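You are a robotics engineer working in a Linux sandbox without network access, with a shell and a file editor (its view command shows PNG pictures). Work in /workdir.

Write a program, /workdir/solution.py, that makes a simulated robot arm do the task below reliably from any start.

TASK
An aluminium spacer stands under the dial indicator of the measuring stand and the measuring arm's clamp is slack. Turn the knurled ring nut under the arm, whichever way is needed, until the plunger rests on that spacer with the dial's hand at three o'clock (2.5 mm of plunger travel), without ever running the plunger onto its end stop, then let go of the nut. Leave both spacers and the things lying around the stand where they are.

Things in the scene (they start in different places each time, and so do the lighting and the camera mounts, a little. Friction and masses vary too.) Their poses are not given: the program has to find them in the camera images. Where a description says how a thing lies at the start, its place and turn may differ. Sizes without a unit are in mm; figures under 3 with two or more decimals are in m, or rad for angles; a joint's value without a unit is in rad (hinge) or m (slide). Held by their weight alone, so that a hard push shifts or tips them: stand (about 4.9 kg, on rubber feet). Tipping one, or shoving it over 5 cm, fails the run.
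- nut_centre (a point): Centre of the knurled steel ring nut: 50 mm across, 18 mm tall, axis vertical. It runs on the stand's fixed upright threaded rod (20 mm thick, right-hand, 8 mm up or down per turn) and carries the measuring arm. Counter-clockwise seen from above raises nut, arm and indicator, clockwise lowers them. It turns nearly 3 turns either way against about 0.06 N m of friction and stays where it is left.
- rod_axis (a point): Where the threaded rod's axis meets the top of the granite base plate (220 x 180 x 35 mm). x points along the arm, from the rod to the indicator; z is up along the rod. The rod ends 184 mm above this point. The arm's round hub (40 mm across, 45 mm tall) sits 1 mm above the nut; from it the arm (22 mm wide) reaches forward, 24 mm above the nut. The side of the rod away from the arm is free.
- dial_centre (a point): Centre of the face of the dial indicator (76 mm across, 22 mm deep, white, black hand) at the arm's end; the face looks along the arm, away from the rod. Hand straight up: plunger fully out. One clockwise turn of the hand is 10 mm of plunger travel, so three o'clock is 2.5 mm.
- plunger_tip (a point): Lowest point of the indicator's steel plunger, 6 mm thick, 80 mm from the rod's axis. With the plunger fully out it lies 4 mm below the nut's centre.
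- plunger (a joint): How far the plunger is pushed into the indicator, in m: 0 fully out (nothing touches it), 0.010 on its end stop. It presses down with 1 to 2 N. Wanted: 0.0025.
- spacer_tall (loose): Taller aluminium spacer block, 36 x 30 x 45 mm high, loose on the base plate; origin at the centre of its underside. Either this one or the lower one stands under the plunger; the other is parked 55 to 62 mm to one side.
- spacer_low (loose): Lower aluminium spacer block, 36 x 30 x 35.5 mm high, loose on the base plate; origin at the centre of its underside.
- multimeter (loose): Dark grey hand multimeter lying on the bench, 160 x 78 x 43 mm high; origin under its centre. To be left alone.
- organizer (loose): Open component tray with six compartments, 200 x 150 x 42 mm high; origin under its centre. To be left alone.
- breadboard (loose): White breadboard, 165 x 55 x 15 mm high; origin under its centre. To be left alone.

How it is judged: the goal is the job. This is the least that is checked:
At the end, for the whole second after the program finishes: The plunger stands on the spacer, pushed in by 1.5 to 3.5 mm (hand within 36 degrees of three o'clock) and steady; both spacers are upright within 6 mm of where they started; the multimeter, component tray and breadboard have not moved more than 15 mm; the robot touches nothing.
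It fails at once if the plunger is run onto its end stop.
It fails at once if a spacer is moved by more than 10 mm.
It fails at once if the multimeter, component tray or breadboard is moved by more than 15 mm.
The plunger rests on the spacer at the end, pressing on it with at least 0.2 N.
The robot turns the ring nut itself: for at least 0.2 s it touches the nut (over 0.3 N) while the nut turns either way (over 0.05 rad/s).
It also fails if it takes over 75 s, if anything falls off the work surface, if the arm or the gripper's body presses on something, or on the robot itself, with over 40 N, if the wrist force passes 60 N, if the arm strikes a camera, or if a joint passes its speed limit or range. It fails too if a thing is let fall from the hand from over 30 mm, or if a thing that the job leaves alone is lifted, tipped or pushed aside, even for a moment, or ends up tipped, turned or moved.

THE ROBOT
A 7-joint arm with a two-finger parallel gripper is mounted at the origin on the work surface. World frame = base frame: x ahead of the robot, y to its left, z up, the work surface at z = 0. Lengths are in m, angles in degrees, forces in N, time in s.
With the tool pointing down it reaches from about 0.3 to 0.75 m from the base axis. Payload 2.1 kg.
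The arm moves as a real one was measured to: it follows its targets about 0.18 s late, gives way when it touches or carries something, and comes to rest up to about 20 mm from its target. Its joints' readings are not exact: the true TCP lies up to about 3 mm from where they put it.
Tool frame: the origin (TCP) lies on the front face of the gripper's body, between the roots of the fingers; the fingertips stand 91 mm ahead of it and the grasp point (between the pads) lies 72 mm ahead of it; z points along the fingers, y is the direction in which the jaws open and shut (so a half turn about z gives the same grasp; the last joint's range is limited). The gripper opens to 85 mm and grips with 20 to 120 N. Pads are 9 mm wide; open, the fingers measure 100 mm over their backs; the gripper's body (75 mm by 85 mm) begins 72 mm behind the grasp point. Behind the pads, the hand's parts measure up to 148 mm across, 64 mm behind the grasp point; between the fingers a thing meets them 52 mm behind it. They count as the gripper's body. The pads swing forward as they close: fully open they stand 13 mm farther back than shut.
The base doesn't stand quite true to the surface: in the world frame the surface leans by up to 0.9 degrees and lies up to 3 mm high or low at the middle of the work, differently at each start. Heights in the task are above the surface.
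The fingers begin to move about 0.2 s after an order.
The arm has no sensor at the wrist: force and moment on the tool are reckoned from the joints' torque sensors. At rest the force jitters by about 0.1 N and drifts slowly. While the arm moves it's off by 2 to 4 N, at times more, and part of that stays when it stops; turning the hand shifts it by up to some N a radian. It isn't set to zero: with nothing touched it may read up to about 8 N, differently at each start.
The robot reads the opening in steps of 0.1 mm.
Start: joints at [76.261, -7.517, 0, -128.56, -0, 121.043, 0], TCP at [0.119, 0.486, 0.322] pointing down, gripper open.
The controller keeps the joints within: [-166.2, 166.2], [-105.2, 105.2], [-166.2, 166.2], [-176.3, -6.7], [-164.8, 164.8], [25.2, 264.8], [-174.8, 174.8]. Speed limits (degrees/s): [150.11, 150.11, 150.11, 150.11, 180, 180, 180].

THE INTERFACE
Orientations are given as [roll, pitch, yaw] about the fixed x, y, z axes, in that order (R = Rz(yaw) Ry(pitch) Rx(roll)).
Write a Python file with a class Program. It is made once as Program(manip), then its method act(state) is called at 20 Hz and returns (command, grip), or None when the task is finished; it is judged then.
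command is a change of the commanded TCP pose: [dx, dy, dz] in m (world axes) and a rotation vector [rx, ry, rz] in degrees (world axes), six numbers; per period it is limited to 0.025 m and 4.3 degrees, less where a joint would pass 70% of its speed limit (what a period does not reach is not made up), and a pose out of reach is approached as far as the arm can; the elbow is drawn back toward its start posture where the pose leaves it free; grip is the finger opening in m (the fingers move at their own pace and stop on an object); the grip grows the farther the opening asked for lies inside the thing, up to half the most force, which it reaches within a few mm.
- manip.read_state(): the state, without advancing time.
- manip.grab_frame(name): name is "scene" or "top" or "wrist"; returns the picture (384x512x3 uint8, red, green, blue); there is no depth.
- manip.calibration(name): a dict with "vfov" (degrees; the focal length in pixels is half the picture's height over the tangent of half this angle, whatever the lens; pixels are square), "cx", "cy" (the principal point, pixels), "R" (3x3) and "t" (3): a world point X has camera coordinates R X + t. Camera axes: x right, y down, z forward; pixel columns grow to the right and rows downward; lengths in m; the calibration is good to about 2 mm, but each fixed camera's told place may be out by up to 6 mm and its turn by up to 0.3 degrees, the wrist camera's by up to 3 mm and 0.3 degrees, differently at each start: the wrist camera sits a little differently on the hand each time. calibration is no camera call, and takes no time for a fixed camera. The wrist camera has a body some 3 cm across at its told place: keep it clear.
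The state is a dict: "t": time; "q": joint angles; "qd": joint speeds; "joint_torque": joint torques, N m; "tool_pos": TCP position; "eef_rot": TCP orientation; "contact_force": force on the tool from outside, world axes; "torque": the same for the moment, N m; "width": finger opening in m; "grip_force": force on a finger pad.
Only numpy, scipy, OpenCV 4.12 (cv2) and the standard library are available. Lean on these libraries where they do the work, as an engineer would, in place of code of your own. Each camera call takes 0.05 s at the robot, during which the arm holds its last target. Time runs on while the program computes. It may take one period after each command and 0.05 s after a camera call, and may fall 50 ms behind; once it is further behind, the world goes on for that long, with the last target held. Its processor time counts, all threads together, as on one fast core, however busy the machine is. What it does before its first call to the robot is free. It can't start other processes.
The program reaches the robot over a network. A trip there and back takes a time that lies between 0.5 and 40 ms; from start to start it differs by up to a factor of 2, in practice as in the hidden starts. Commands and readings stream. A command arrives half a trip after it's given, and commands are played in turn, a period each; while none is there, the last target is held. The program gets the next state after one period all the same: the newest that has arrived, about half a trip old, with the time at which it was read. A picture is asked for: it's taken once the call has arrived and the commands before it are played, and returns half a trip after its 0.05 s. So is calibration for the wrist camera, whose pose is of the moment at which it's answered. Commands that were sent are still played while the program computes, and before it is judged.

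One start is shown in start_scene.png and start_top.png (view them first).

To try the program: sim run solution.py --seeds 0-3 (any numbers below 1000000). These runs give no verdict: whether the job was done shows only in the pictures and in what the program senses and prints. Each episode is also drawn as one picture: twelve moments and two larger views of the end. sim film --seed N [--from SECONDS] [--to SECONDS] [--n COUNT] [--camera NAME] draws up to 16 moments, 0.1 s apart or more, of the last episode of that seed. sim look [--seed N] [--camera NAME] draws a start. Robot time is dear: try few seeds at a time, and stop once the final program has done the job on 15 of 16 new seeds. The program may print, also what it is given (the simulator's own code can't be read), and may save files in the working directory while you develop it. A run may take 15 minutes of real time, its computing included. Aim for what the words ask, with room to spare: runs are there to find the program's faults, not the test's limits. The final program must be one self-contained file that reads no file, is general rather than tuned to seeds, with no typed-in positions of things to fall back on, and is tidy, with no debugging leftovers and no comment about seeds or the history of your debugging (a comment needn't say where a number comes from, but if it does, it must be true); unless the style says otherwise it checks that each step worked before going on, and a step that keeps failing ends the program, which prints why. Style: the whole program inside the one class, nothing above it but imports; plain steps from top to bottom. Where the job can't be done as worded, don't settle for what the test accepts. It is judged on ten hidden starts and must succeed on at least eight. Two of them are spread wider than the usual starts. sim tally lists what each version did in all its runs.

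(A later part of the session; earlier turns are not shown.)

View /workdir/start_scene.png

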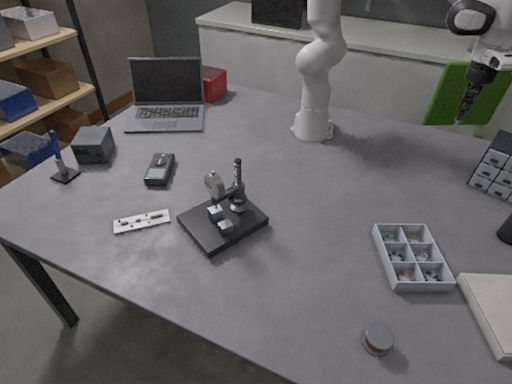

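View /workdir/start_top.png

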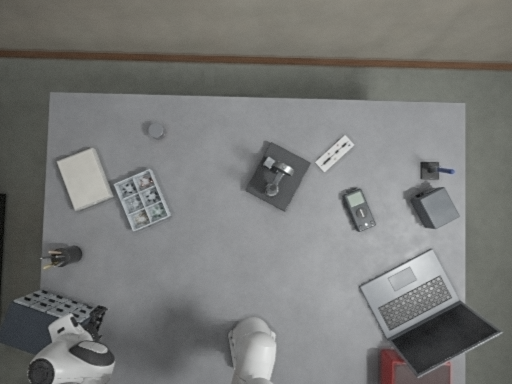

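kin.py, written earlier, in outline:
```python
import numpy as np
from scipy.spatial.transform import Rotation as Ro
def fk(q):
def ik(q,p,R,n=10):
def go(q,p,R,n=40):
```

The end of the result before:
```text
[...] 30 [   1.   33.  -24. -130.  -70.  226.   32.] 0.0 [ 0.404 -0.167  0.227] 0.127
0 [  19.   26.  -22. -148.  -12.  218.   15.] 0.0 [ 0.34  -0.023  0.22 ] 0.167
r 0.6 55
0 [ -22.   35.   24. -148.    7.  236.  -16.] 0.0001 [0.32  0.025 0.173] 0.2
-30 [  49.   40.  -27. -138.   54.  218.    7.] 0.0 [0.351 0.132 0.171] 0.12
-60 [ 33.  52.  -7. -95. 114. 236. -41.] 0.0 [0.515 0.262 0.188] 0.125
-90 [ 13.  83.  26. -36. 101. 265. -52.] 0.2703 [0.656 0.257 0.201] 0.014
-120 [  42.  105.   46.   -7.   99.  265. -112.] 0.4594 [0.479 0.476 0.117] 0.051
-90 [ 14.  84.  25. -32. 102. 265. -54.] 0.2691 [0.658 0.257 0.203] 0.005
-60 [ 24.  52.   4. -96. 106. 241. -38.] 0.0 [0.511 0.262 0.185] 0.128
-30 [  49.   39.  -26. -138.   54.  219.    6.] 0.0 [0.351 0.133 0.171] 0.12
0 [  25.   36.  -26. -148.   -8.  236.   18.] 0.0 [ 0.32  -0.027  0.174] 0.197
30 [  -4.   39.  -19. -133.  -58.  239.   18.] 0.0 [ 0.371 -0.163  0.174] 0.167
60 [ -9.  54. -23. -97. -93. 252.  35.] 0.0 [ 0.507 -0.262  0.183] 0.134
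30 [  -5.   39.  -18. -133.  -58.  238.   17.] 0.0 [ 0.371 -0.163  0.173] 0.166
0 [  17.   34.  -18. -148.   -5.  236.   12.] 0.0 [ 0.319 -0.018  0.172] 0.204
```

```bash
cd /workdir; cat > topd.py <<'E'
import numpy as np,cv2,pickle,glob,time
o=pickle.load(open(glob.glob('d/s_*')[0],'rb'));c=o['top'][1]
def proj(c,X):
    P=X@c['R'].T+c['t'];f=192/np.tan(np.radians(c['vfov'])/2)
    return P[...,:2]/P[...,2:]*f+[c['cx'],c['cy']]
def find(img,c):
    s=.003
    xs=np.arange(.2,.9,s);ys=np.arange(-.45,.45,s)
    X=np.stack(np.broadcast_arrays(xs[:,None],ys[None],.035),-1)
    uv=proj(c,X).astype(np.float32)
    g=np.log(cv2.remap(cv2.cvtColor(img,cv2.COLOR_RGB2GRAY),uv[...,0],uv[...,1],cv2.INTER_LINEAR).astype(np.float32)+8)
    k=np.arange(-54,55)*s;best=[]
    for a in np.radians(np.arange(-90,90,3)):
        u=k[:,None]*np.cos(a)+k[None]*np.sin(a);v=-k[:,None]*np.sin(a)+k[None]*np.cos(a)
        d=np.maximum(abs(u)-.11,abs(v)-.09)
        i=(d<0)&(d>-.015);ou=(d>0)&(d<.015)
        r=cv2.filter2D(g,-1,(ou/ou.sum()-i/i.sum()).astype(np.float32))
        j=np.unravel_index(r.argmax(),r.shape);best.append((r[j],xs[j[0]],ys[j[1]],a))
    return max(best)
out=[]
for i in range(8,20):
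    im=cv2.imread(f'pics/look_{i}.png');t=time.time();sc,x,y,a=find(im[...,::-1].copy(),c);print(round(sc,2),round(x,3),round(y,3),np.degrees(a).round(),time.time()-t)
    u,v=np.meshgrid(np.linspace(-.14,.14,280),np.linspace(.14,-.14,280))
    X=np.stack([x+u*np.cos(a)-v*np.sin(a),y+u*np.sin(a)+v*np.cos(a),u*0+.035],-1);uv=proj(c,X).astype(np.float32)
    w=cv2.remap(im,uv[...,0],uv[...,1],cv2.INTER_CUBIC);cv2.rectangle(w,(30,50),(250,230),(0,0,255));out.append(w)
cv2.imwrite('m.png',np.vstack([np.hstack(out[i:i+4]) for i in (0,4,8)]))
E
python3 topd.py
```

View /workdir/m.png

```text
0.29 0.641 -0.135 -36.0 1.3910133838653564
0.2 0.566 0.111 9.0 1.4091055393218994
0.3 0.674 0.042 -24.0 1.3926241397857666
0.33 0.668 0.018 -27.0 1.7620646953582764
0.3 0.683 -0.087 -33.0 1.5512347221374512
0.24 0.575 0.054 -33.0 1.4272372722625732
0.31 0.668 0.051 0.0 1.3245174884796143
0.31 0.602 -0.063 -60.0 1.556849718093872
0.34 0.578 0.018 -30.0 1.4161460399627686
0.3 0.617 -0.153 -42.0 1.5484135150909424
0.3 0.668 0.027 -24.0 1.4799387454986572
0.37 0.563 -0.12 -30.0 1.507859706878662
```

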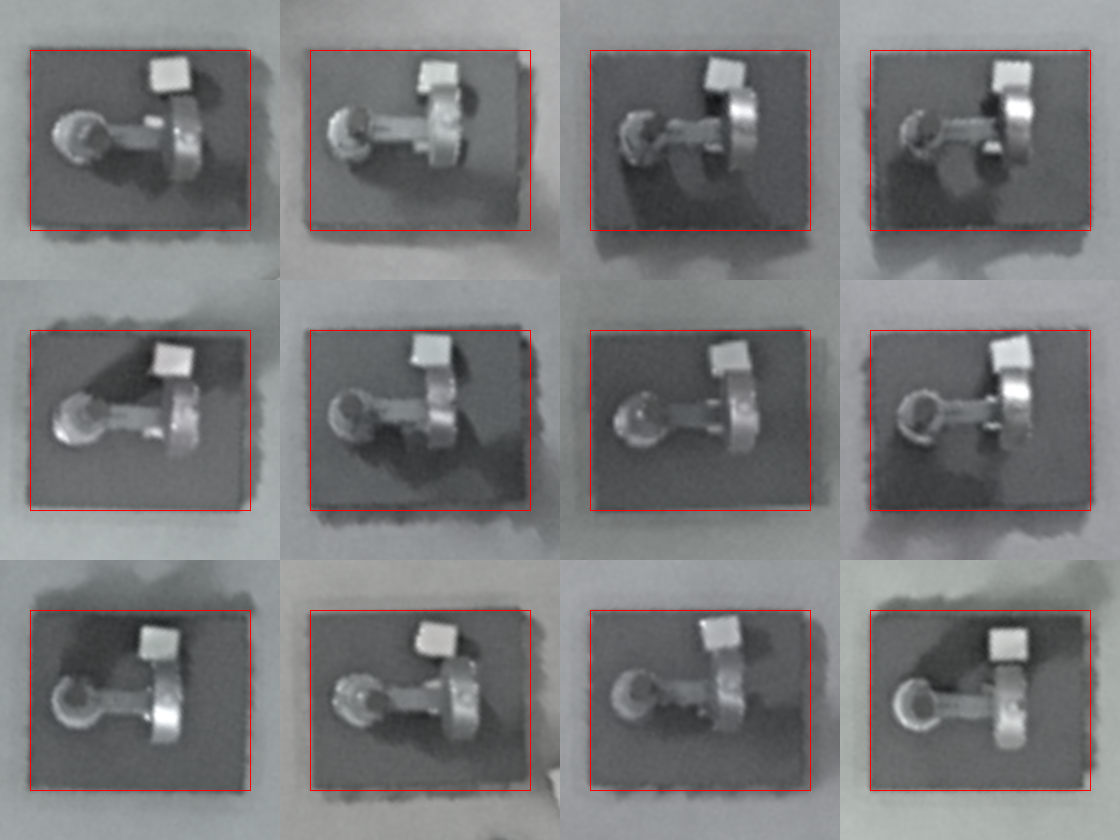

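```bash
cd /workdir; cat > base.txt <<'E'
import numpy as np, cv2, pickle, time
from scipy.spatial.transform import Rotation
class Program:
    def __init__(self,manip):
        self.manip=manip; self.steps=self.run(); self.grip=.085; self.log=[]; self.pics=[]; self.tag=''
    def act(self,state):
        self.state=state
        self.pos=np.array(state['tool_pos']); self.rot=Rotation.from_euler('xyz',state['eef_rot'],degrees=True)
        r=next(self.steps,None)
        if r is None:
            pickle.dump((self.log,self.pics,self.info),open('d/r_%d.pkl'%(time.time()*1000),'wb'));return None
        self.log.append((self.tag,state,r,self.ref[-1]))
        return r,self.grip
    def snap(self,n='wrist'):
        c=self.manip.calibration(n); im=self.manip.grab_frame(n); self.pics.append((self.tag,n,im,c,self.state)); return im,c
    def project(self,c,X):
        P=X@c['R'].T+c['t'];f=192/np.tan(np.radians(c['vfov'])/2)
        return P[...,:2]/P[...,2:]*f+[c['cx'],c['cy']]
    def find(self,img,c):
        s=.004
        xs=np.arange(.25,.95,s);ys=np.arange(-.42,.42,s)
        X=np.stack(np.broadcast_arrays(xs[:,None],ys[None],.035),-1)
        uv=self.project(c,X).astype(np.float32)
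        g=np.log(cv2.remap(cv2.cvtColor(img,cv2.COLOR_RGB2GRAY),uv[...,0],uv[...,1],cv2.INTER_LINEAR).astype(np.float32)+8)
        k=np.arange(-41,42)*s;best=[]
        for a in np.radians(np.arange(-110,70,4)):
            u=k[:,None]*np.cos(a)+k[None]*np.sin(a);v=-k[:,None]*np.sin(a)+k[None]*np.cos(a)
            d=np.maximum(abs(u)-.11,abs(v)-.09)
            i=(d<0)&(d>-.015);ou=(d>0)&(d<.015)
            r=cv2.filter2D(g,-1,(ou/ou.sum()-i/i.sum()).astype(np.float32))
            j=np.unravel_index(r.argmax(),r.shape);best.append((r[j],xs[j[0]],ys[j[1]],a))
        return max(best)
    def ori(self,az,tilt,roll=0):
        return Rotation.from_euler('ZYXZ'[:3],[az,-tilt,180],degrees=True)*Rotation.from_euler('z',roll,degrees=True)
    def step(self,p,R,gain=.1):
        p0,R0=self.ref[-1]; pl,Rl=self.ref[-5]
        self.ref.append((p,R))
        return np.r_[p-p0+gain*(pl-self.pos),(R*R0.inv()).as_rotvec(degrees=True)+gain*(Rl*self.rot.inv()).as_rotvec(degrees=True)]
    def follow(self,f,T,gain=.1):
        n=max(int(T*20),2)
        for i in range(1,n+1):
            yield self.step(*f(.5-.5*np.cos(np.pi*i/n)),gain)
    def move(self,p,R,v=.3,w=50):
        p0,R0=self.ref[-1];rv=(R*R0.inv()).as_rotvec()
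        T=max(np.linalg.norm(p-p0)/v,np.degrees(np.linalg.norm(rv))/w,.5)
        yield from self.follow(lambda s:(p0+(p-p0)*s,Rotation.from_rotvec(rv*s)*R0),T)
    def hold(self,T,gain=.1):
        for i in range(int(T*20)): yield self.step(*self.ref[-1],gain)
E
cp base.txt p1.py; cat >> p1.py <<'E'
    def run(self):
        self.ref=[(self.pos,self.rot)]*6
        self.snap('scene')
        sc,x,y,a=self.find(*self.snap('top'));print(sc,x,y,np.degrees(a),self.state['t'])
        ex=np.array([np.cos(a),np.sin(a),0]);rod=np.array([x,y,.035])-.065*ex;A=np.degrees(a);Z=np.array([0,0,1.])
        self.info=(rod,a)
        cam=np.array([-.0798,.0151,-.0809])
        dial=rod+.09*ex+.10*Z
        self.tag='over'
        yield from self.move(np.array([.45,.1,.40]),self.ori(-20,0))
        yield from self.move(np.r_[rod[:2],.40],self.ori(-95,0));yield from self.hold(.8);self.snap()
        for e in (60,50,42):
            self.tag='dial%d'%e
            R=self.ori(A,-(90-e-16-4),180)
            c=dial+.27*(np.cos(np.radians(e))*ex+np.sin(np.radians(e))*Z)
            yield from self.move(c-R.apply(cam),R);yield from self.hold(1);self.snap();print(self.state['t'],self.state['q'],self.pos-self.ref[-1][0])
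        self.tag='back'
        yield from self.move(np.r_[rod[:2],.40],self.ori(-95,0))
        nut=rod+.045*Z
        def pose(az,back):
            R=self.ori(az,50);return nut-R.apply([0,0,.075])-back*np.array([np.cos(np.radians(az)),np.sin(np.radians(az)),0])+back*.8*Z,R
        yield from self.move(np.r_[rod[:2]-[.13,0],.36],self.ori(-30,30))
        yield from self.move(*pose(-30,.06));yield from self.hold(1);self.snap()
        for a0,a1 in ((-30,-55),(-55,20),(20,-55)):
            self.tag='sweep%d'%a1
            yield from self.follow(lambda s:pose(a0+(a1-a0)*s,.06),abs(a1-a0)/35);yield from self.hold(1);self.snap()
            print(self.state['t'],self.state['q'],self.pos-self.ref[-1][0])
E
sim run p1.py --seeds 0; ls d pics
cat > show.py <<'E'
import pickle,glob,sys,cv2,numpy as np
f=sorted(glob.glob('d/r_*'))[int(sys.argv[1]) if len(sys.argv)>1 else -1]
log,pics,info=pickle.load(open(f,'rb'))
im=[p[2][...,::-1].copy() for p in pics if p[1]=='wrist']
while len(im)%3: im.append(im[0]*0)
cv2.imwrite('m.png',np.vstack([np.hstack(im[i:i+3]) for i in range(0,len(im),3)]))
E
python3 show.py
```

View /workdir/m.png

```text
seed 0: ran (26.22 s, 0.2 s of it while the program computed)
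  peaks (forces smoothed over 0.04 s; joint_speed as a share of its limit): {'wrist_N': 41.92, 'joint_speed': 0.78}
  printed:
    0.27566928 0.6420000000000003 -0.13599999999999973 -34.0 0.0
    7.9667 [  17.95283696   82.04052835 -106.46586364  -54.76369345   88.519293
       62.62742685  173.84924522] [ 0.00187294  0.00273855 -0.00714115]
    9.55 [  11.53338544   79.78684547 -102.13785189  -48.79530374   89.36681128
       55.81342435  173.85004089] [-0.0419865   0.00662876 -0.00755458]
    11.1417 [   6.95515955   79.52194249 -100.62583838  -43.52479569   91.46220483
       52.00036307  175.87710965] [-0.06846158  0.0140333  -0.00385158]
    18.4583 [  20.50963573   94.51940279 -134.98871696  -11.48225349   86.59300228
       93.60866329   73.69229358] [0.30348019 0.07664107 0.02874044]
    21.65 [-11.96597222  80.60786171 -48.63638683 -17.8266103  100.66817267
     111.23722358 -80.61174492] [ 0.39160807 -0.04528336  0.08827962]
    24.8333 [  19.23946831   94.70834854 -131.37642773   -8.64878825   82.88360377
       95.8395984    75.23524951] [0.30409887 0.07502559 0.00875859]
seed 0 drawn, picture: /workdir/pics/film_2_0.png
1 run
d:
r_1799217727783.pkl
s_1799217476287.pkl

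pics:
film_2_0.png
look_1.png
look_10.png
look_11.png
look_12.png
look_13.png
look_14.png
look_15.png
look_16.png
look_17.png
look_18.png
look_19.png
look_2.png
look_3.png
look_4.png
look_5.png
look_6.png
look_7.png
look_8.png
look_9.png
```

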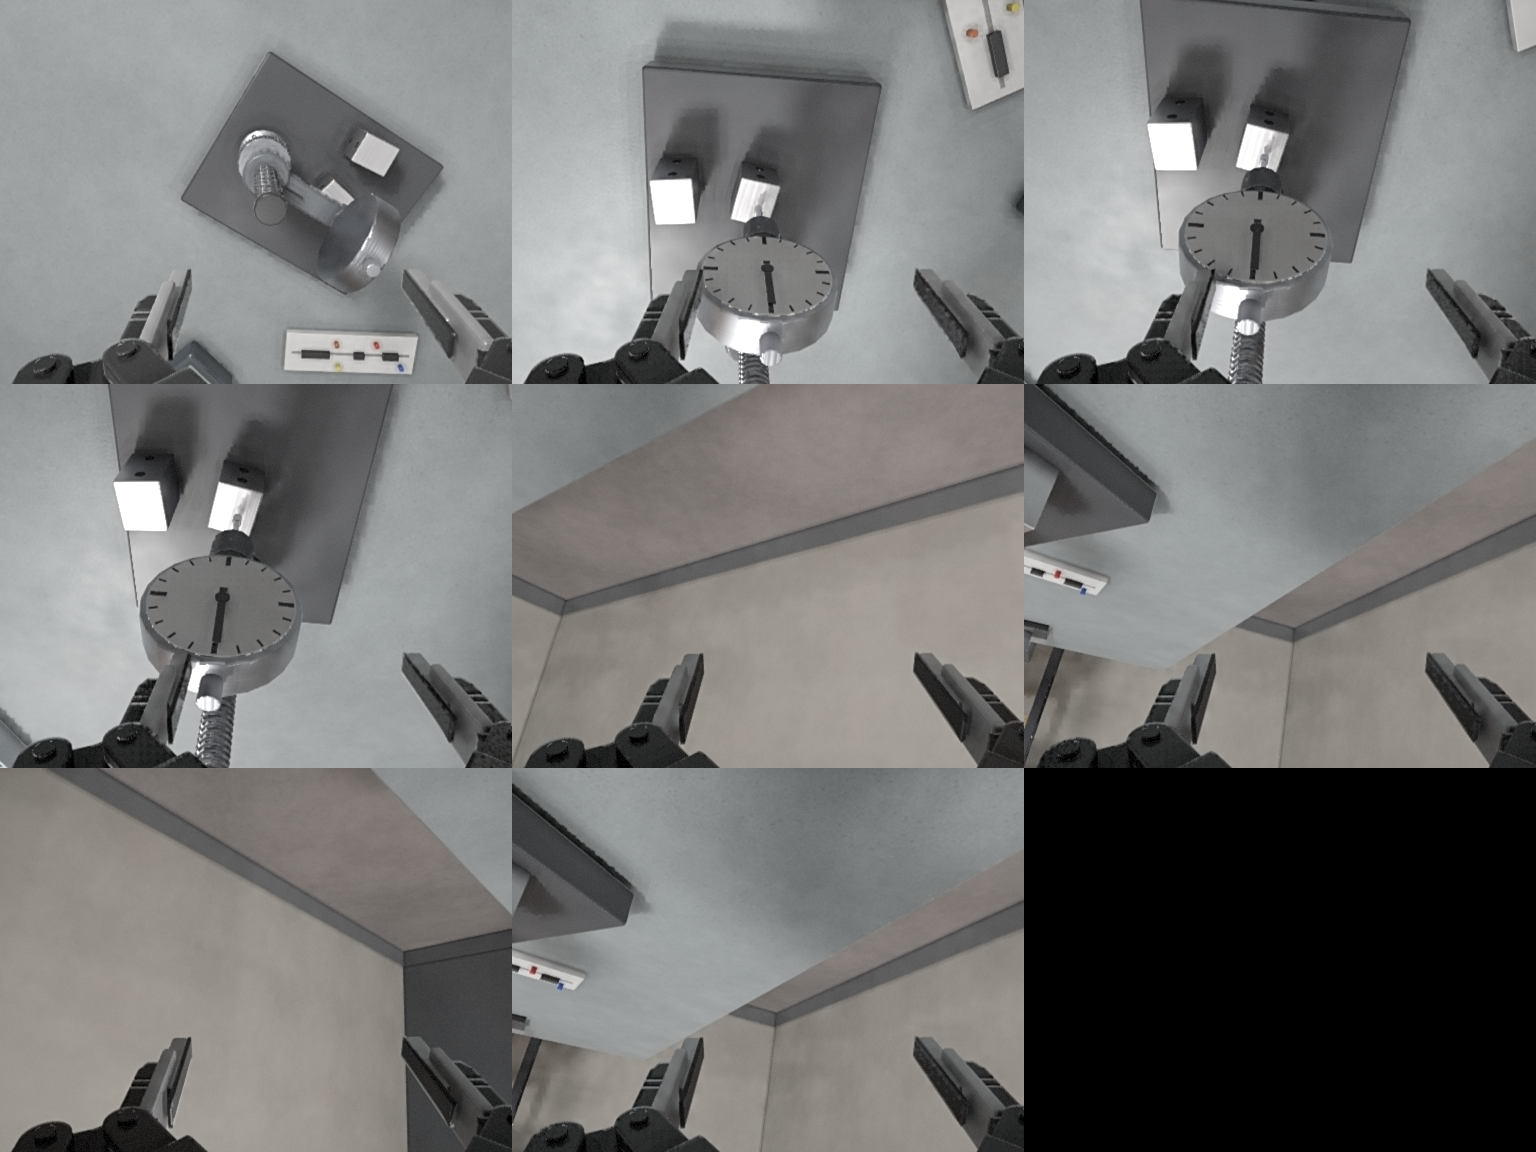

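```bash
cd /workdir; cat > lg.py <<'E'
import pickle,glob,sys,cv2,numpy as np
from scipy.spatial.transform import Rotation as Ro
np.set_printoptions(precision=1,suppress=True,linewidth=200)
f=sorted(glob.glob('d/r_*'))[int(sys.argv[1])]
log,pics,info=pickle.load(open(f,'rb'))
t0,t1,n=float(sys.argv[2]),float(sys.argv[3]),int(sys.argv[4])
for i in range(5,len(log),n):
    tag,s,r,ref=log[i]
    if not t0<=s['t']<=t1: continue
    p,R=log[i-5][3]
    print('%s %.2f'%(tag,s['t']),s['q'].round(),'e',(s['tool_pos']-p)*1000,(Ro.from_euler('xyz',s['eef_rot'],degrees=True)*R.inv()).as_rotvec(degrees=True),'F',s['contact_force'],'w %.1f %.0f'%(s['width']*1000,s['grip_force']))
E
python3 lg.py -1 0 19 6; python3 -c "
import pickle,glob,cv2,numpy as np
log,pics,info=pickle.load(open(sorted(glob.glob('d/r_*'))[-1],'rb'))
cv2.imwrite('m.png',np.hstack([cv2.resize(pics[2][2][40:340,160:460,::-1],None,fx=3,fy=3,interpolation=cv2.INTER_CUBIC),cv2.resize(pics[5][2][50:350,60:360,::-1],None,fx=3,fy=3,interpolation=cv2.INTER_CUBIC)]))"
```

View /workdir/m.png

View /workdir/pics/film_2_0.png

```text
over 0.57 [  76.   -7.   -0. -129.   -0.  121.    0.] e [-0.1  0.5 -0.2] [-0.   0.   0.1] F [ 0.7  1.8 -2.5] w 85.0 0
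over 0.88 [  74.   -9.   -2. -130.    0.  121.    3.] e [ 1.7 11.7 -7. ] [-0.2  0.3  0.6] F [ 0.1  3.3 -2.8] w 85.0 0
over 1.18 [  67.  -17.   -5. -136.   -2.  118.   11.] e [ 9.8  7.2 -1.3] [-0.3  0.4  0.4] F [ 2.9  2.  -2.7] w 85.0 0
over 1.48 [  56.  -26.  -10. -140.   -5.  114.   20.] e [ 6.9 -5.9  5.1] [ 0.1 -0.1  0.4] F [ 3.9 -0.2 -2.9] w 85.0 0
over 1.77 [  44.  -29.  -14. -140.   -7.  112.   28.] e [ -6.9 -10.1  -1.8] [ 0.7 -0.6  0.6] F [ 5.8 -2.5 -3.7] w 85.0 0
over 2.08 [  36.  -26.  -16. -135.   -7.  111.   35.] e [-16.3  -6.5   0. ] [ 0.9 -1.1  0.6] F [ 4.2 -5.3 -2.9] w 85.0 0
over 2.38 [  32.  -20.  -17. -129.   -7.  110.   38.] e [-5.6 -1.7 -0.7] [-0.9 -0.7  0.4] F [ 4.2 -6.  -3.5] w 85.0 0
over 2.67 [  29.  -16.  -16. -126.   -6.  109.   41.] e [ 2.6  0.7 -2.3] [-1.2  0.1 -0.9] F [ 4.6 -4.1 -2.9] w 85.0 0
over 2.98 [  23.  -13.  -16. -122.   -4.  109.   50.] e [-1.1  0.8  0.9] [-0.3  0.1 -0.1] F [ 4.1 -5.6 -3. ] w 85.0 0
over 3.27 [  16.   -6.  -18. -115.   -2.  109.   64.] e [-4.   0.3  1.5] [ 0.4 -0.2  0.5] F [ 1.6 -8.1 -1.4] w 85.0 0
over 3.58 [  11.    2.  -19. -106.    1.  108.   77.] e [-2.2  0.9 -0.9] [ 0.3 -0.1  0.7] F [-0.3 -9.3 -3.2] w 85.0 0
over 3.88 [   8.    7.  -19. -100.    2.  106.   83.] e [ 2.5  0.4 -2.6] [-0.1  0.2  0.4] F [ -1.1 -10.1  -2.7] w 85.0 0
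over 4.17 [  7.   8. -17. -99.   2. 106.  85.] e [ 5.5  0.6 -0.7] [-0.1  0.2 -0.7] F [-1.4 -9.2 -2.9] w 85.0 0
over 4.47 [  5.   8. -16. -99.   2. 106.  85.] e [ 5.7  0.7 -1.1] [ 0.2  0.2 -0.7] F [-1.  -9.5 -3.2] w 85.0 0
dial60 4.87 [  4.   8. -14. -99.   2. 106.  85.] e [ 5.5  0.3 -1.1] [ 0.4  0.2 -0.7] F [-1.3 -9.8 -3. ] w 85.0 0
dial60 5.17 [  2.   8. -13. -99.   2. 106.  90.] e [-0.3  1.6  3.6] [ 0.8 -0.4 -0.3] F [ -2.2 -10.2  -1.9] w 85.0 0
dial60 5.47 [  1.  10. -13. -98.   2. 106. 104.] e [-9.1  3.5  3.7] [ 0.9 -0.7  0.1] F [-3.7 -8.6 -1.3] w 85.0 0
dial60 5.77 [ -0.  16. -13. -92.   2. 103. 123.] e [-7.4  2.5 -0.1] [-0.  -0.1  0.5] F [-5.5 -7.1 -1.5] w 85.0 0
dial60 6.07 [ -2.  24. -14. -82.   4.  99. 144.] e [-3.3 -0.4 -1.5] [-0.8  0.7  0.6] F [-5.9 -5.  -1.8] w 85.0 0
dial60 6.37 [ -4.  32. -15. -73.   8.  95. 165.] e [ 0.  -1.5 -1.1] [-0.   0.5  0.3] F [-6.  -3.6 -1.2] w 85.0 0
dial60 6.67 [  4.  41. -33. -66.  24.  90. 173.] e [-5.7 -9.2 -3.1] [ 3.2 -0.1  1.7] F [-6.  -1.5 -1.3] w 85.0 0
dial60 6.97 [ 15.  55. -64. -60.  50.  81. 173.] e [-7.2 -9.9  2.2] [ 4.  -1.3  2.6] F [-7.6 -2.1 -2.2] w 85.0 0
dial60 7.27 [ 18.  72. -93. -55.  78.  68. 173.] e [ 2.2 -0.9 14.1] [ 1.6 -1.7  1.6] F [-5.3 -1.3 -1.7] w 85.0 0
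dial60 7.57 [  18.   81. -105.  -54.   87.   63.  174.] e [ 4.8  7.5 -3.8] [-2.6  1.1  2.2] F [-4.2  0.1 -0.9] w 85.0 0
dial60 7.87 [  18.   82. -106.  -54.   88.   63.  174.] e [ 3.1  5.3 -8.5] [-3.1  1.7  1.6] F [-3.5  0.2 -1.6] w 85.0 0
dial50 8.25 [  18.   82. -106.  -56.   89.   62.  174.] e [-1.4 -2.5 -4.5] [-1.9  1.1  0.3] F [-4.4 -0.5 -1.3] w 85.0 0
dial50 8.55 [  15.   81. -104.  -54.   89.   58.  174.] e [-31.3   1.5  -8.4] [-1.1 -1.2 -0.6] F [-4.3  0.1 -0.5] w 85.0 0
dial50 8.85 [  12.   80. -102.  -51.   89.   56.  174.] e [-45.7  -3.7 -13.3] [-0.1 -2.1 -0.4] F [-4.7 -0.8 -0.9] w 85.0 0
dial50 9.15 [  12.   80. -102.  -49.   89.   56.  174.] e [-42.5   5.1  -8.1] [ 0.1 -2.1  1. ] F [-6.  -2.4 -1.2] w 85.0 0
dial50 9.45 [  12.   80. -102.  -49.   89.   56.  174.] e [-41.9   6.8  -7.6] [ 0.1 -2.   1.3] F [-6.  -2.7 -0.6] w 85.0 0
dial42 9.84 [  11.   80. -102.  -49.   89.   56.  174.] e [-42.9   5.8  -7.6] [ 0.2 -1.9  1.2] F [-4.9 -2.5  0. ] w 85.0 0
dial42 10.14 [   9.   80. -101.  -47.   90.   53.  174.] e [-61.9  11.   -6.1] [-0.1 -4.4  1. ] F [3.8 1.2 8.1] w 85.0 5
dial42 10.44 [   8.   80. -101.  -45.   91.   53.  174.] e [-68.1  13.9  -3.5] [-0.5 -6.5  0.9] F [ 6.9 -0.8 11. ] w 85.0 7
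dial42 10.74 [   8.   80. -101.  -45.   91.   52.  175.] e [-68.3  14.1  -3.7] [-0.6 -6.1  0.7] F [11.1 -1.6 14.5] w 85.0 9
dial42 11.04 [   7.   80. -101.  -44.   91.   52.  176.] e [-68.5  14.   -3.9] [-0.5 -5.8  0.5] F [14.6 -2.  15.8] w 85.0 11
back 11.43 [   6.   80. -101.  -43.   92.   52.  176.] e [-68.2  14.2  -3.9] [-0.7 -5.4  0.6] F [16.8 -3.  16.9] w 85.0 12
back 11.72 [   3.   79. -101.  -36.   92.   52.  176.] e [-58.8  11.   -7.7] [-1.6 -3.9 -0.4] F [16.6 -5.  16.3] w 85.0 12
back 12.03 [  -0.   79. -102.  -28.   92.   51.  168.] e [-45.    4.6 -18.4] [-1.6 -0.5 -1.3] F [-2.2 -5.5  1.5] w 85.0 1
back 12.32 [  -4.   78. -101.  -15.   90.   48.  153.] e [-33.4   6.8 -35.7] [-2.   6.9  0.4] F [-6.6 -3.1 -2.1] w 85.0 0
back 12.62 [  -5.   72. -101.  -10.   90.   52.  134.] e [11.7 -4.4 -3.2] [-2.5  3.4  0.3] F [-6.2 -6.7 -2.6] w 85.0 0
back 12.93 [  -5.   68. -101.   -8.   90.   56.  114.] e [ 53.  -15.4  26.9] [-2.5  1.6 -0.3] F [-3.8 -9.9 -2.3] w 85.0 0
back 13.22 [  -4.   66. -100.   -8.   91.   58.   97.] e [ 82.7 -18.9  35.5] [-1.5  2.8 -0.6] F [ -2.3 -11.   -3.2] w 85.0 0
back 13.53 [ -4.  64. -98.  -8.  92.  58.  86.] e [ 98.1 -19.   43.4] [-0.3  4.1 -0.4] F [-1.9 -9.2 -2.8] w 85.0 0
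back 13.82 [ -4.  63. -97.  -8.  92.  58.  81.] e [102.8 -17.8  49.5] [0.2 4.2 0.4] F [  0.  -10.7  -3.9] w 85.0 0
back 14.12 [ -4.  62. -97.  -8.  91.  58.  74.] e [117.7 -16.4  57.9] [2.2 5.5 1.1] F [-0.2 -9.1 -3.7] w 85.0 0
back 14.43 [  -2.   62. -101.   -8.   88.   63.   56.] e [166.3 -20.6  85.7] [ 1.1  7.8 -1.2] F [  0.8 -10.   -2.7] w 85.0 0
back 14.72 [   0.   62. -106.   -8.   87.   70.   37.] e [230.9 -21.4 123.1] [-0.7  9.7 -4.2] F [ 2.3 -8.3 -1.7] w 85.0 0
back 15.03 [   1.   62. -108.   -8.   87.   75.   23.] e [278.  -25.3 152.6] [-1.8 10.6 -6. ] F [ 3.7 -6.8 -1.3] w 85.0 0
back 15.32 [   1.   62. -108.   -8.   88.   79.   19.] e [293.6 -25.7 171.9] [-1.1 10.2 -4.4] F [ 2.3 -7.2  0.4] w 85.0 0
back 15.62 [   1.   68. -109.   -7.   89.   94.   21.] e [338.  -48.8 251.3] [ 1.8 11.1 -1.9] F [ 5.5 -6.3  1.9] w 85.0 0
back 15.93 [   3.   75. -111.   -7.   89.  107.   27.] e [375.2 -41.7 239.1] [ 2.6 11.  -2.3] F [ 4.6 -4.  -0.1] w 85.0 0
back 16.23 [   4.   80. -114.   -7.   88.  112.   32.] e [393.5 -27.1 187.8] [ 1.   8.6 -3.3] F [-0.  21.6 -5.1] w 85.0 0
back 16.52 [   4.   86. -116.   -7.   88.  118.   36.] e [406.6 -20.8 121.8] [-0.1  7.1 -3.9] F [-0.2 21.7 -9.1] w 85.0 0
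sweep-55 16.91 [   5.   88. -118.   -7.   88.  120.   38.] e [409.4 -10.1  98.5] [-0.   6.3 -4.2] F [-1.  21.  -9.2] w 85.0 0
sweep-55 17.21 [   5.   89. -120.   -7.   87.  118.   46.] e [395.2 -24.8  82.1] [ 1.3  5.6 -3.5] F [ 7.5 13.8 -6.5] w 85.0 0
sweep-55 17.51 [   9.   90. -126.   -7.   85.  107.   62.] e [347.8 -23.6  57.4] [ 2.4  5.6 -2.4] F [-0.2  5.8 -8. ] w 85.0 0
sweep-55 17.81 [  16.   91. -130.   -7.   84.   98.   70.] e [318.6  53.3  52. ] [ 0.1  5.8 -4.7] F [-8.2 11.6 -6. ] w 85.0 0
sweep-55 18.11 [  19.   93. -133.  -10.   85.   95.   73.] e [307.5  74.3  40. ] [-1.5  5.6 -7.9] F [-7.3 10.4 -4.3] w 85.0 0
sweep-55 18.41 [  20.   94. -135.  -11.   86.   94.   74.] e [303.8  75.7  29.7] [-2.   6.  -9.2] F [-7.4  7.9 -4.7] w 85.0 0
sweep20 18.80 [  21.   95. -136.  -12.   88.   93.   73.] e [302.7  85.2  25.7] [-2.   6.6 -8.6] F [-8.3  8.7 -5.3] w 85.0 0
```

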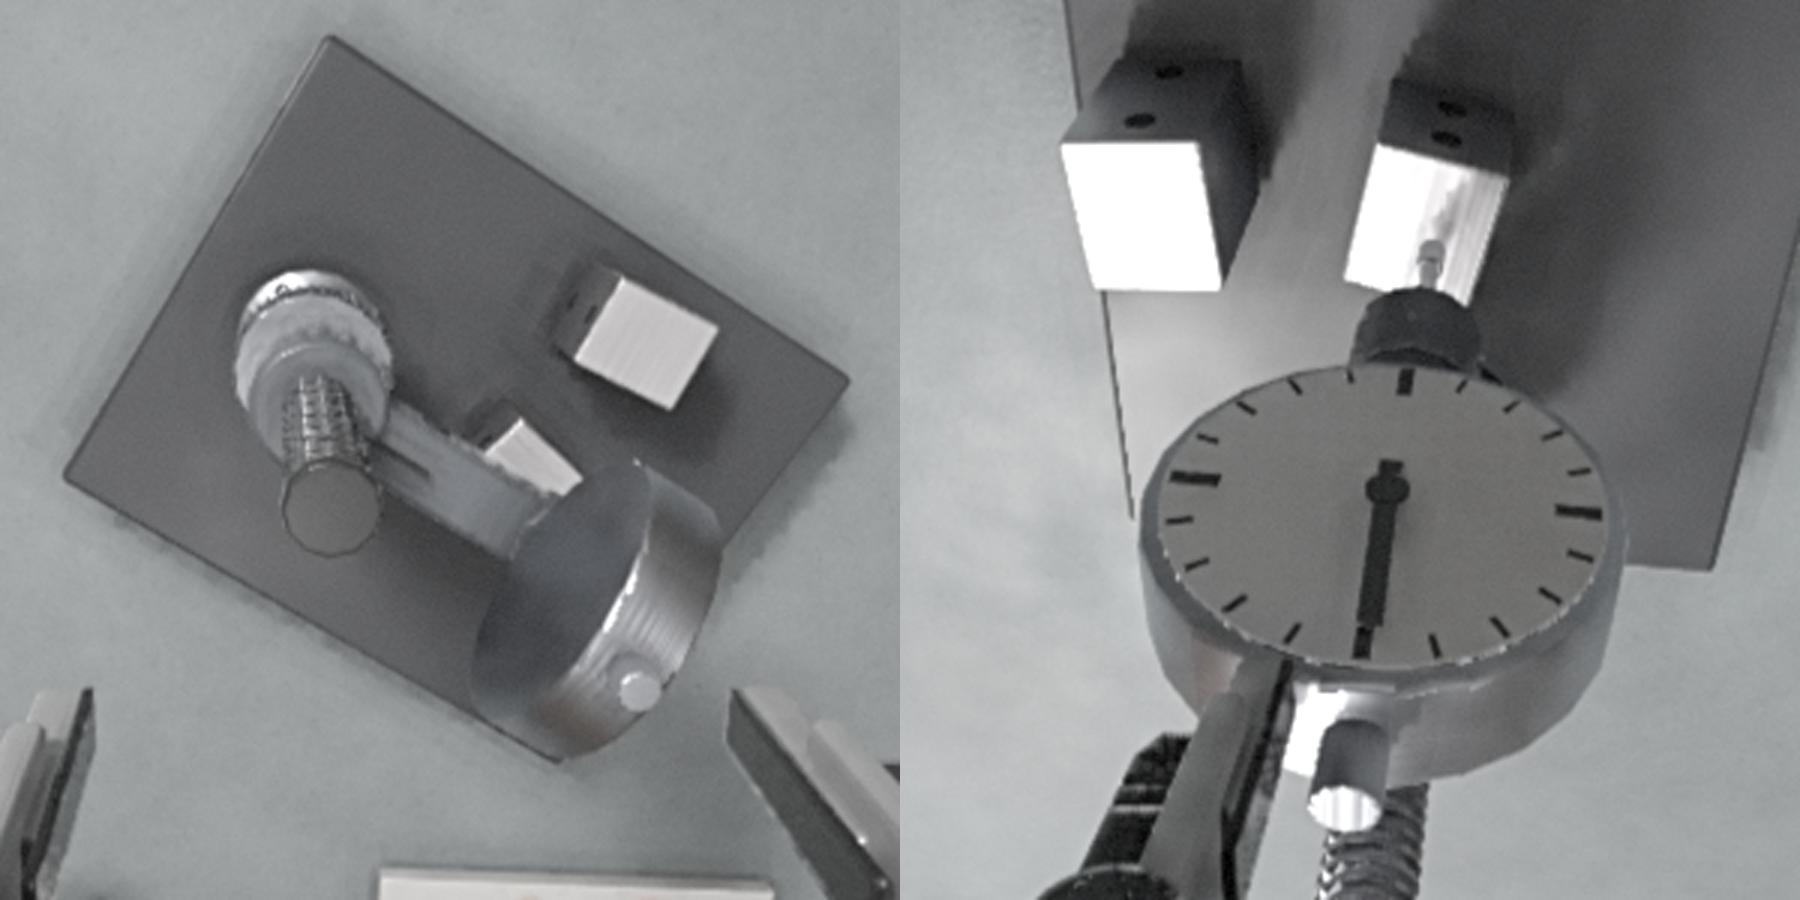

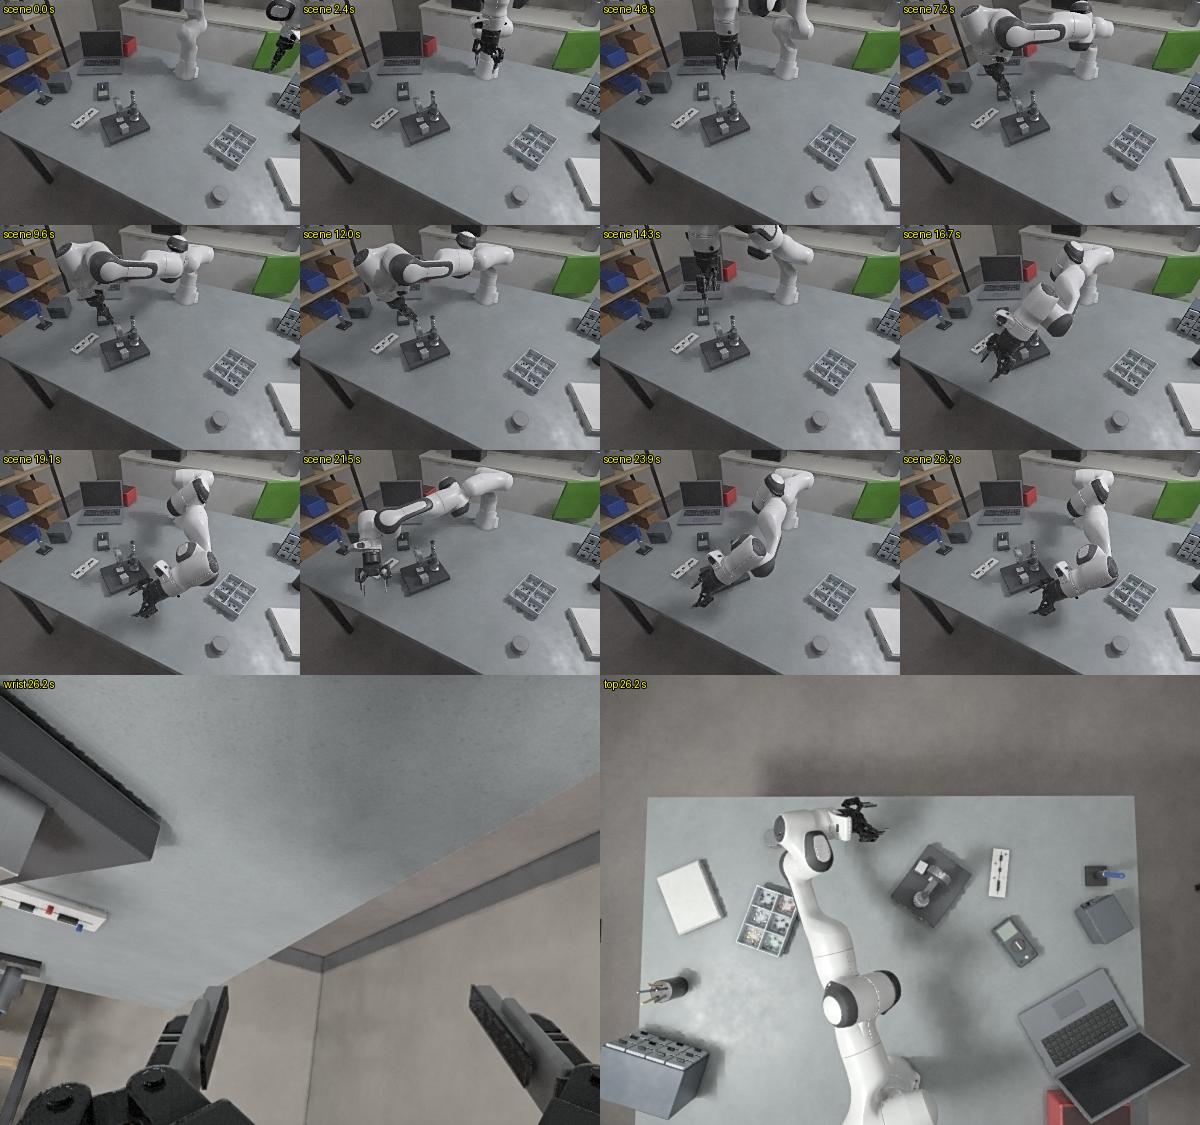

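```bash
cd /workdir; cat > tri.py <<'E'
import pickle,glob,cv2,numpy as np
np.set_printoptions(precision=1,suppress=True,linewidth=200)
log,pics,info=pickle.load(open(sorted(glob.glob('d/r_*'))[0],'rb'))
def ray(c,uv):
    f=192/np.tan(np.radians(c['vfov'])/2);d=c['R'].T@np.array([(uv[0]-c['cx'])/f,(uv[1]-c['cy'])/f,1]);return -c['R'].T@c['t'],d/np.linalg.norm(d)
def onz(c,uv,z):
    o,d=ray(c,uv);return o+d*(z-o[2])/d[2]
def tri(*a):
    A=0;b=0
    for i,uv in a:
        o,d=ray(pics[i][3],uv);M=np.eye(3)-np.outer(d,d);A=A+M;b=b+M@o
    return np.linalg.solve(A,b)
u=lambda x,y:((x+.5)/3-.5+160,(y+.5)/3-.5+40)
C=[onz(pics[2][3],u(*p),.035) for p in [(331,36),(850,380),(560,764),(63,476)]]
print(np.array(C)*1000,[np.linalg.norm(C[i]-C[i-1])*1000 for i in range(4)])
c=np.mean(C,0);ex=C[1]-C[0]+C[2]-C[3];ex/=np.linalg.norm(ex);B=np.array([ex,np.cross([0,0,1],ex),[0,0,1]]);print(np.degrees(np.arctan2(ex[1],ex[0])))
L=lambda p:B@(p-c)*1000
print('rodtop',L(onz(pics[2][3],u(331,508),.219)))
print('cap',L(tri((2,u(640,690)),(3,(259,358)),(4,(224,327)))))
print('dial',L(tri((3,(255,268)),(4,(233,228)))))
print('sp',L(tri((2,u(717,328)),(3,(138,180)),(4,(124,123)))))
print('corner',L(tri((2,u(850,380)),(3,(131,67)))),L(tri((2,u(560,764)),(3,(369,84)),(4,(386,18)))))
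for i in (3,4):
    o,d=ray(pics[i][3],{3:(255,268),4:(233,228)}[i]);o=L(o);d=B@d;print(o,d*100,[o+d*(x-o[0])/d[0] for x in (26,28,30)])
E
python3 tri.py
cat > fitik.py <<'E'
from kin import *
import pickle,glob
log,pics,info=pickle.load(open(sorted(glob.glob('d/r_*'))[0],'rb'))
for g in (.01,.02,.05,.1,.2):
    q=Q0.copy();E=[]
    for i,(tag,s,r,ref) in enumerate(log[:118]):
        p,R,J,_=fk(q);p=p+r[:3];R=Ro.from_rotvec(r[3:],degrees=True).as_matrix()@R
        q=q+(np.eye(7)-np.linalg.pinv(J)@J)@(Q0-q)*g
        for k in range(4):
            pp,RR,J,_=fk(q);q=q+np.linalg.pinv(J)@np.r_[p-pp,Ro.from_matrix(R@RR.T).as_rotvec()]
        E.append(np.degrees(q)-log[i+5][1]['q'])
    print(g,np.sqrt((np.array(E)**2).mean(0)),E[80])
E
python3 fitik.py
```

```text
[[ 603.1   -2.9   35. ]
 [ 774.5 -135.7   35. ]
 [ 667.  -276.8   35. ]
 [ 493.5 -143.3   35. ]] [np.float64(178.08199087731018), np.float64(216.8750108536846), np.float64(177.35900809332466), np.float64(218.84608460103803)]
-37.65964523198793
rodtop [-58.4  -0.5 184. ]
cap [ 18.8   2.8 190.9]
dial [ 23.6   2.7 132.7]
sp [37.1 78.2 53.9]
corner [103.9  89.3   9.9] [104.9 -84.1   8.7]
[162.2  25.9 326.4] [-57.8  -9.6 -81. ] [array([ 26. ,   3.2, 135.8]), array([ 28. ,   3.5, 138.6]), array([ 30. ,   3.8, 141.4])]
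[162.7   0.8 302.5] [-63.4   0.8 -77.3] [array([ 26. ,   2.6, 135.8]), array([ 28. ,   2.5, 138.3]), array([ 30. ,   2.5, 140.7])]
0.01 [15.953  3.961 19.117  2.947  7.163  2.555  3.614] [ 22.15    1.189 -24.145   0.898   4.369  -1.552  -2.005]
0.02 [16.87   4.208 20.265  2.965  7.6    2.638  3.827] [ 23.728   1.399 -25.896   0.906   4.726  -1.587  -2.246]
0.05 [18.322  4.459 21.906  2.979  8.003  2.701  4.052] [ 26.575   1.827 -29.08    0.924   5.417  -1.66   -2.713]
0.1 [19.088  4.458 22.619  2.973  7.962  2.671  4.062] [ 28.132   2.091 -30.837   0.935   5.825  -1.706  -2.988]
0.2 [19.431  4.373 22.837  2.963  7.783  2.62   4.001] [ 28.579   2.172 -31.343   0.939   5.946  -1.72   -3.07 ]
```

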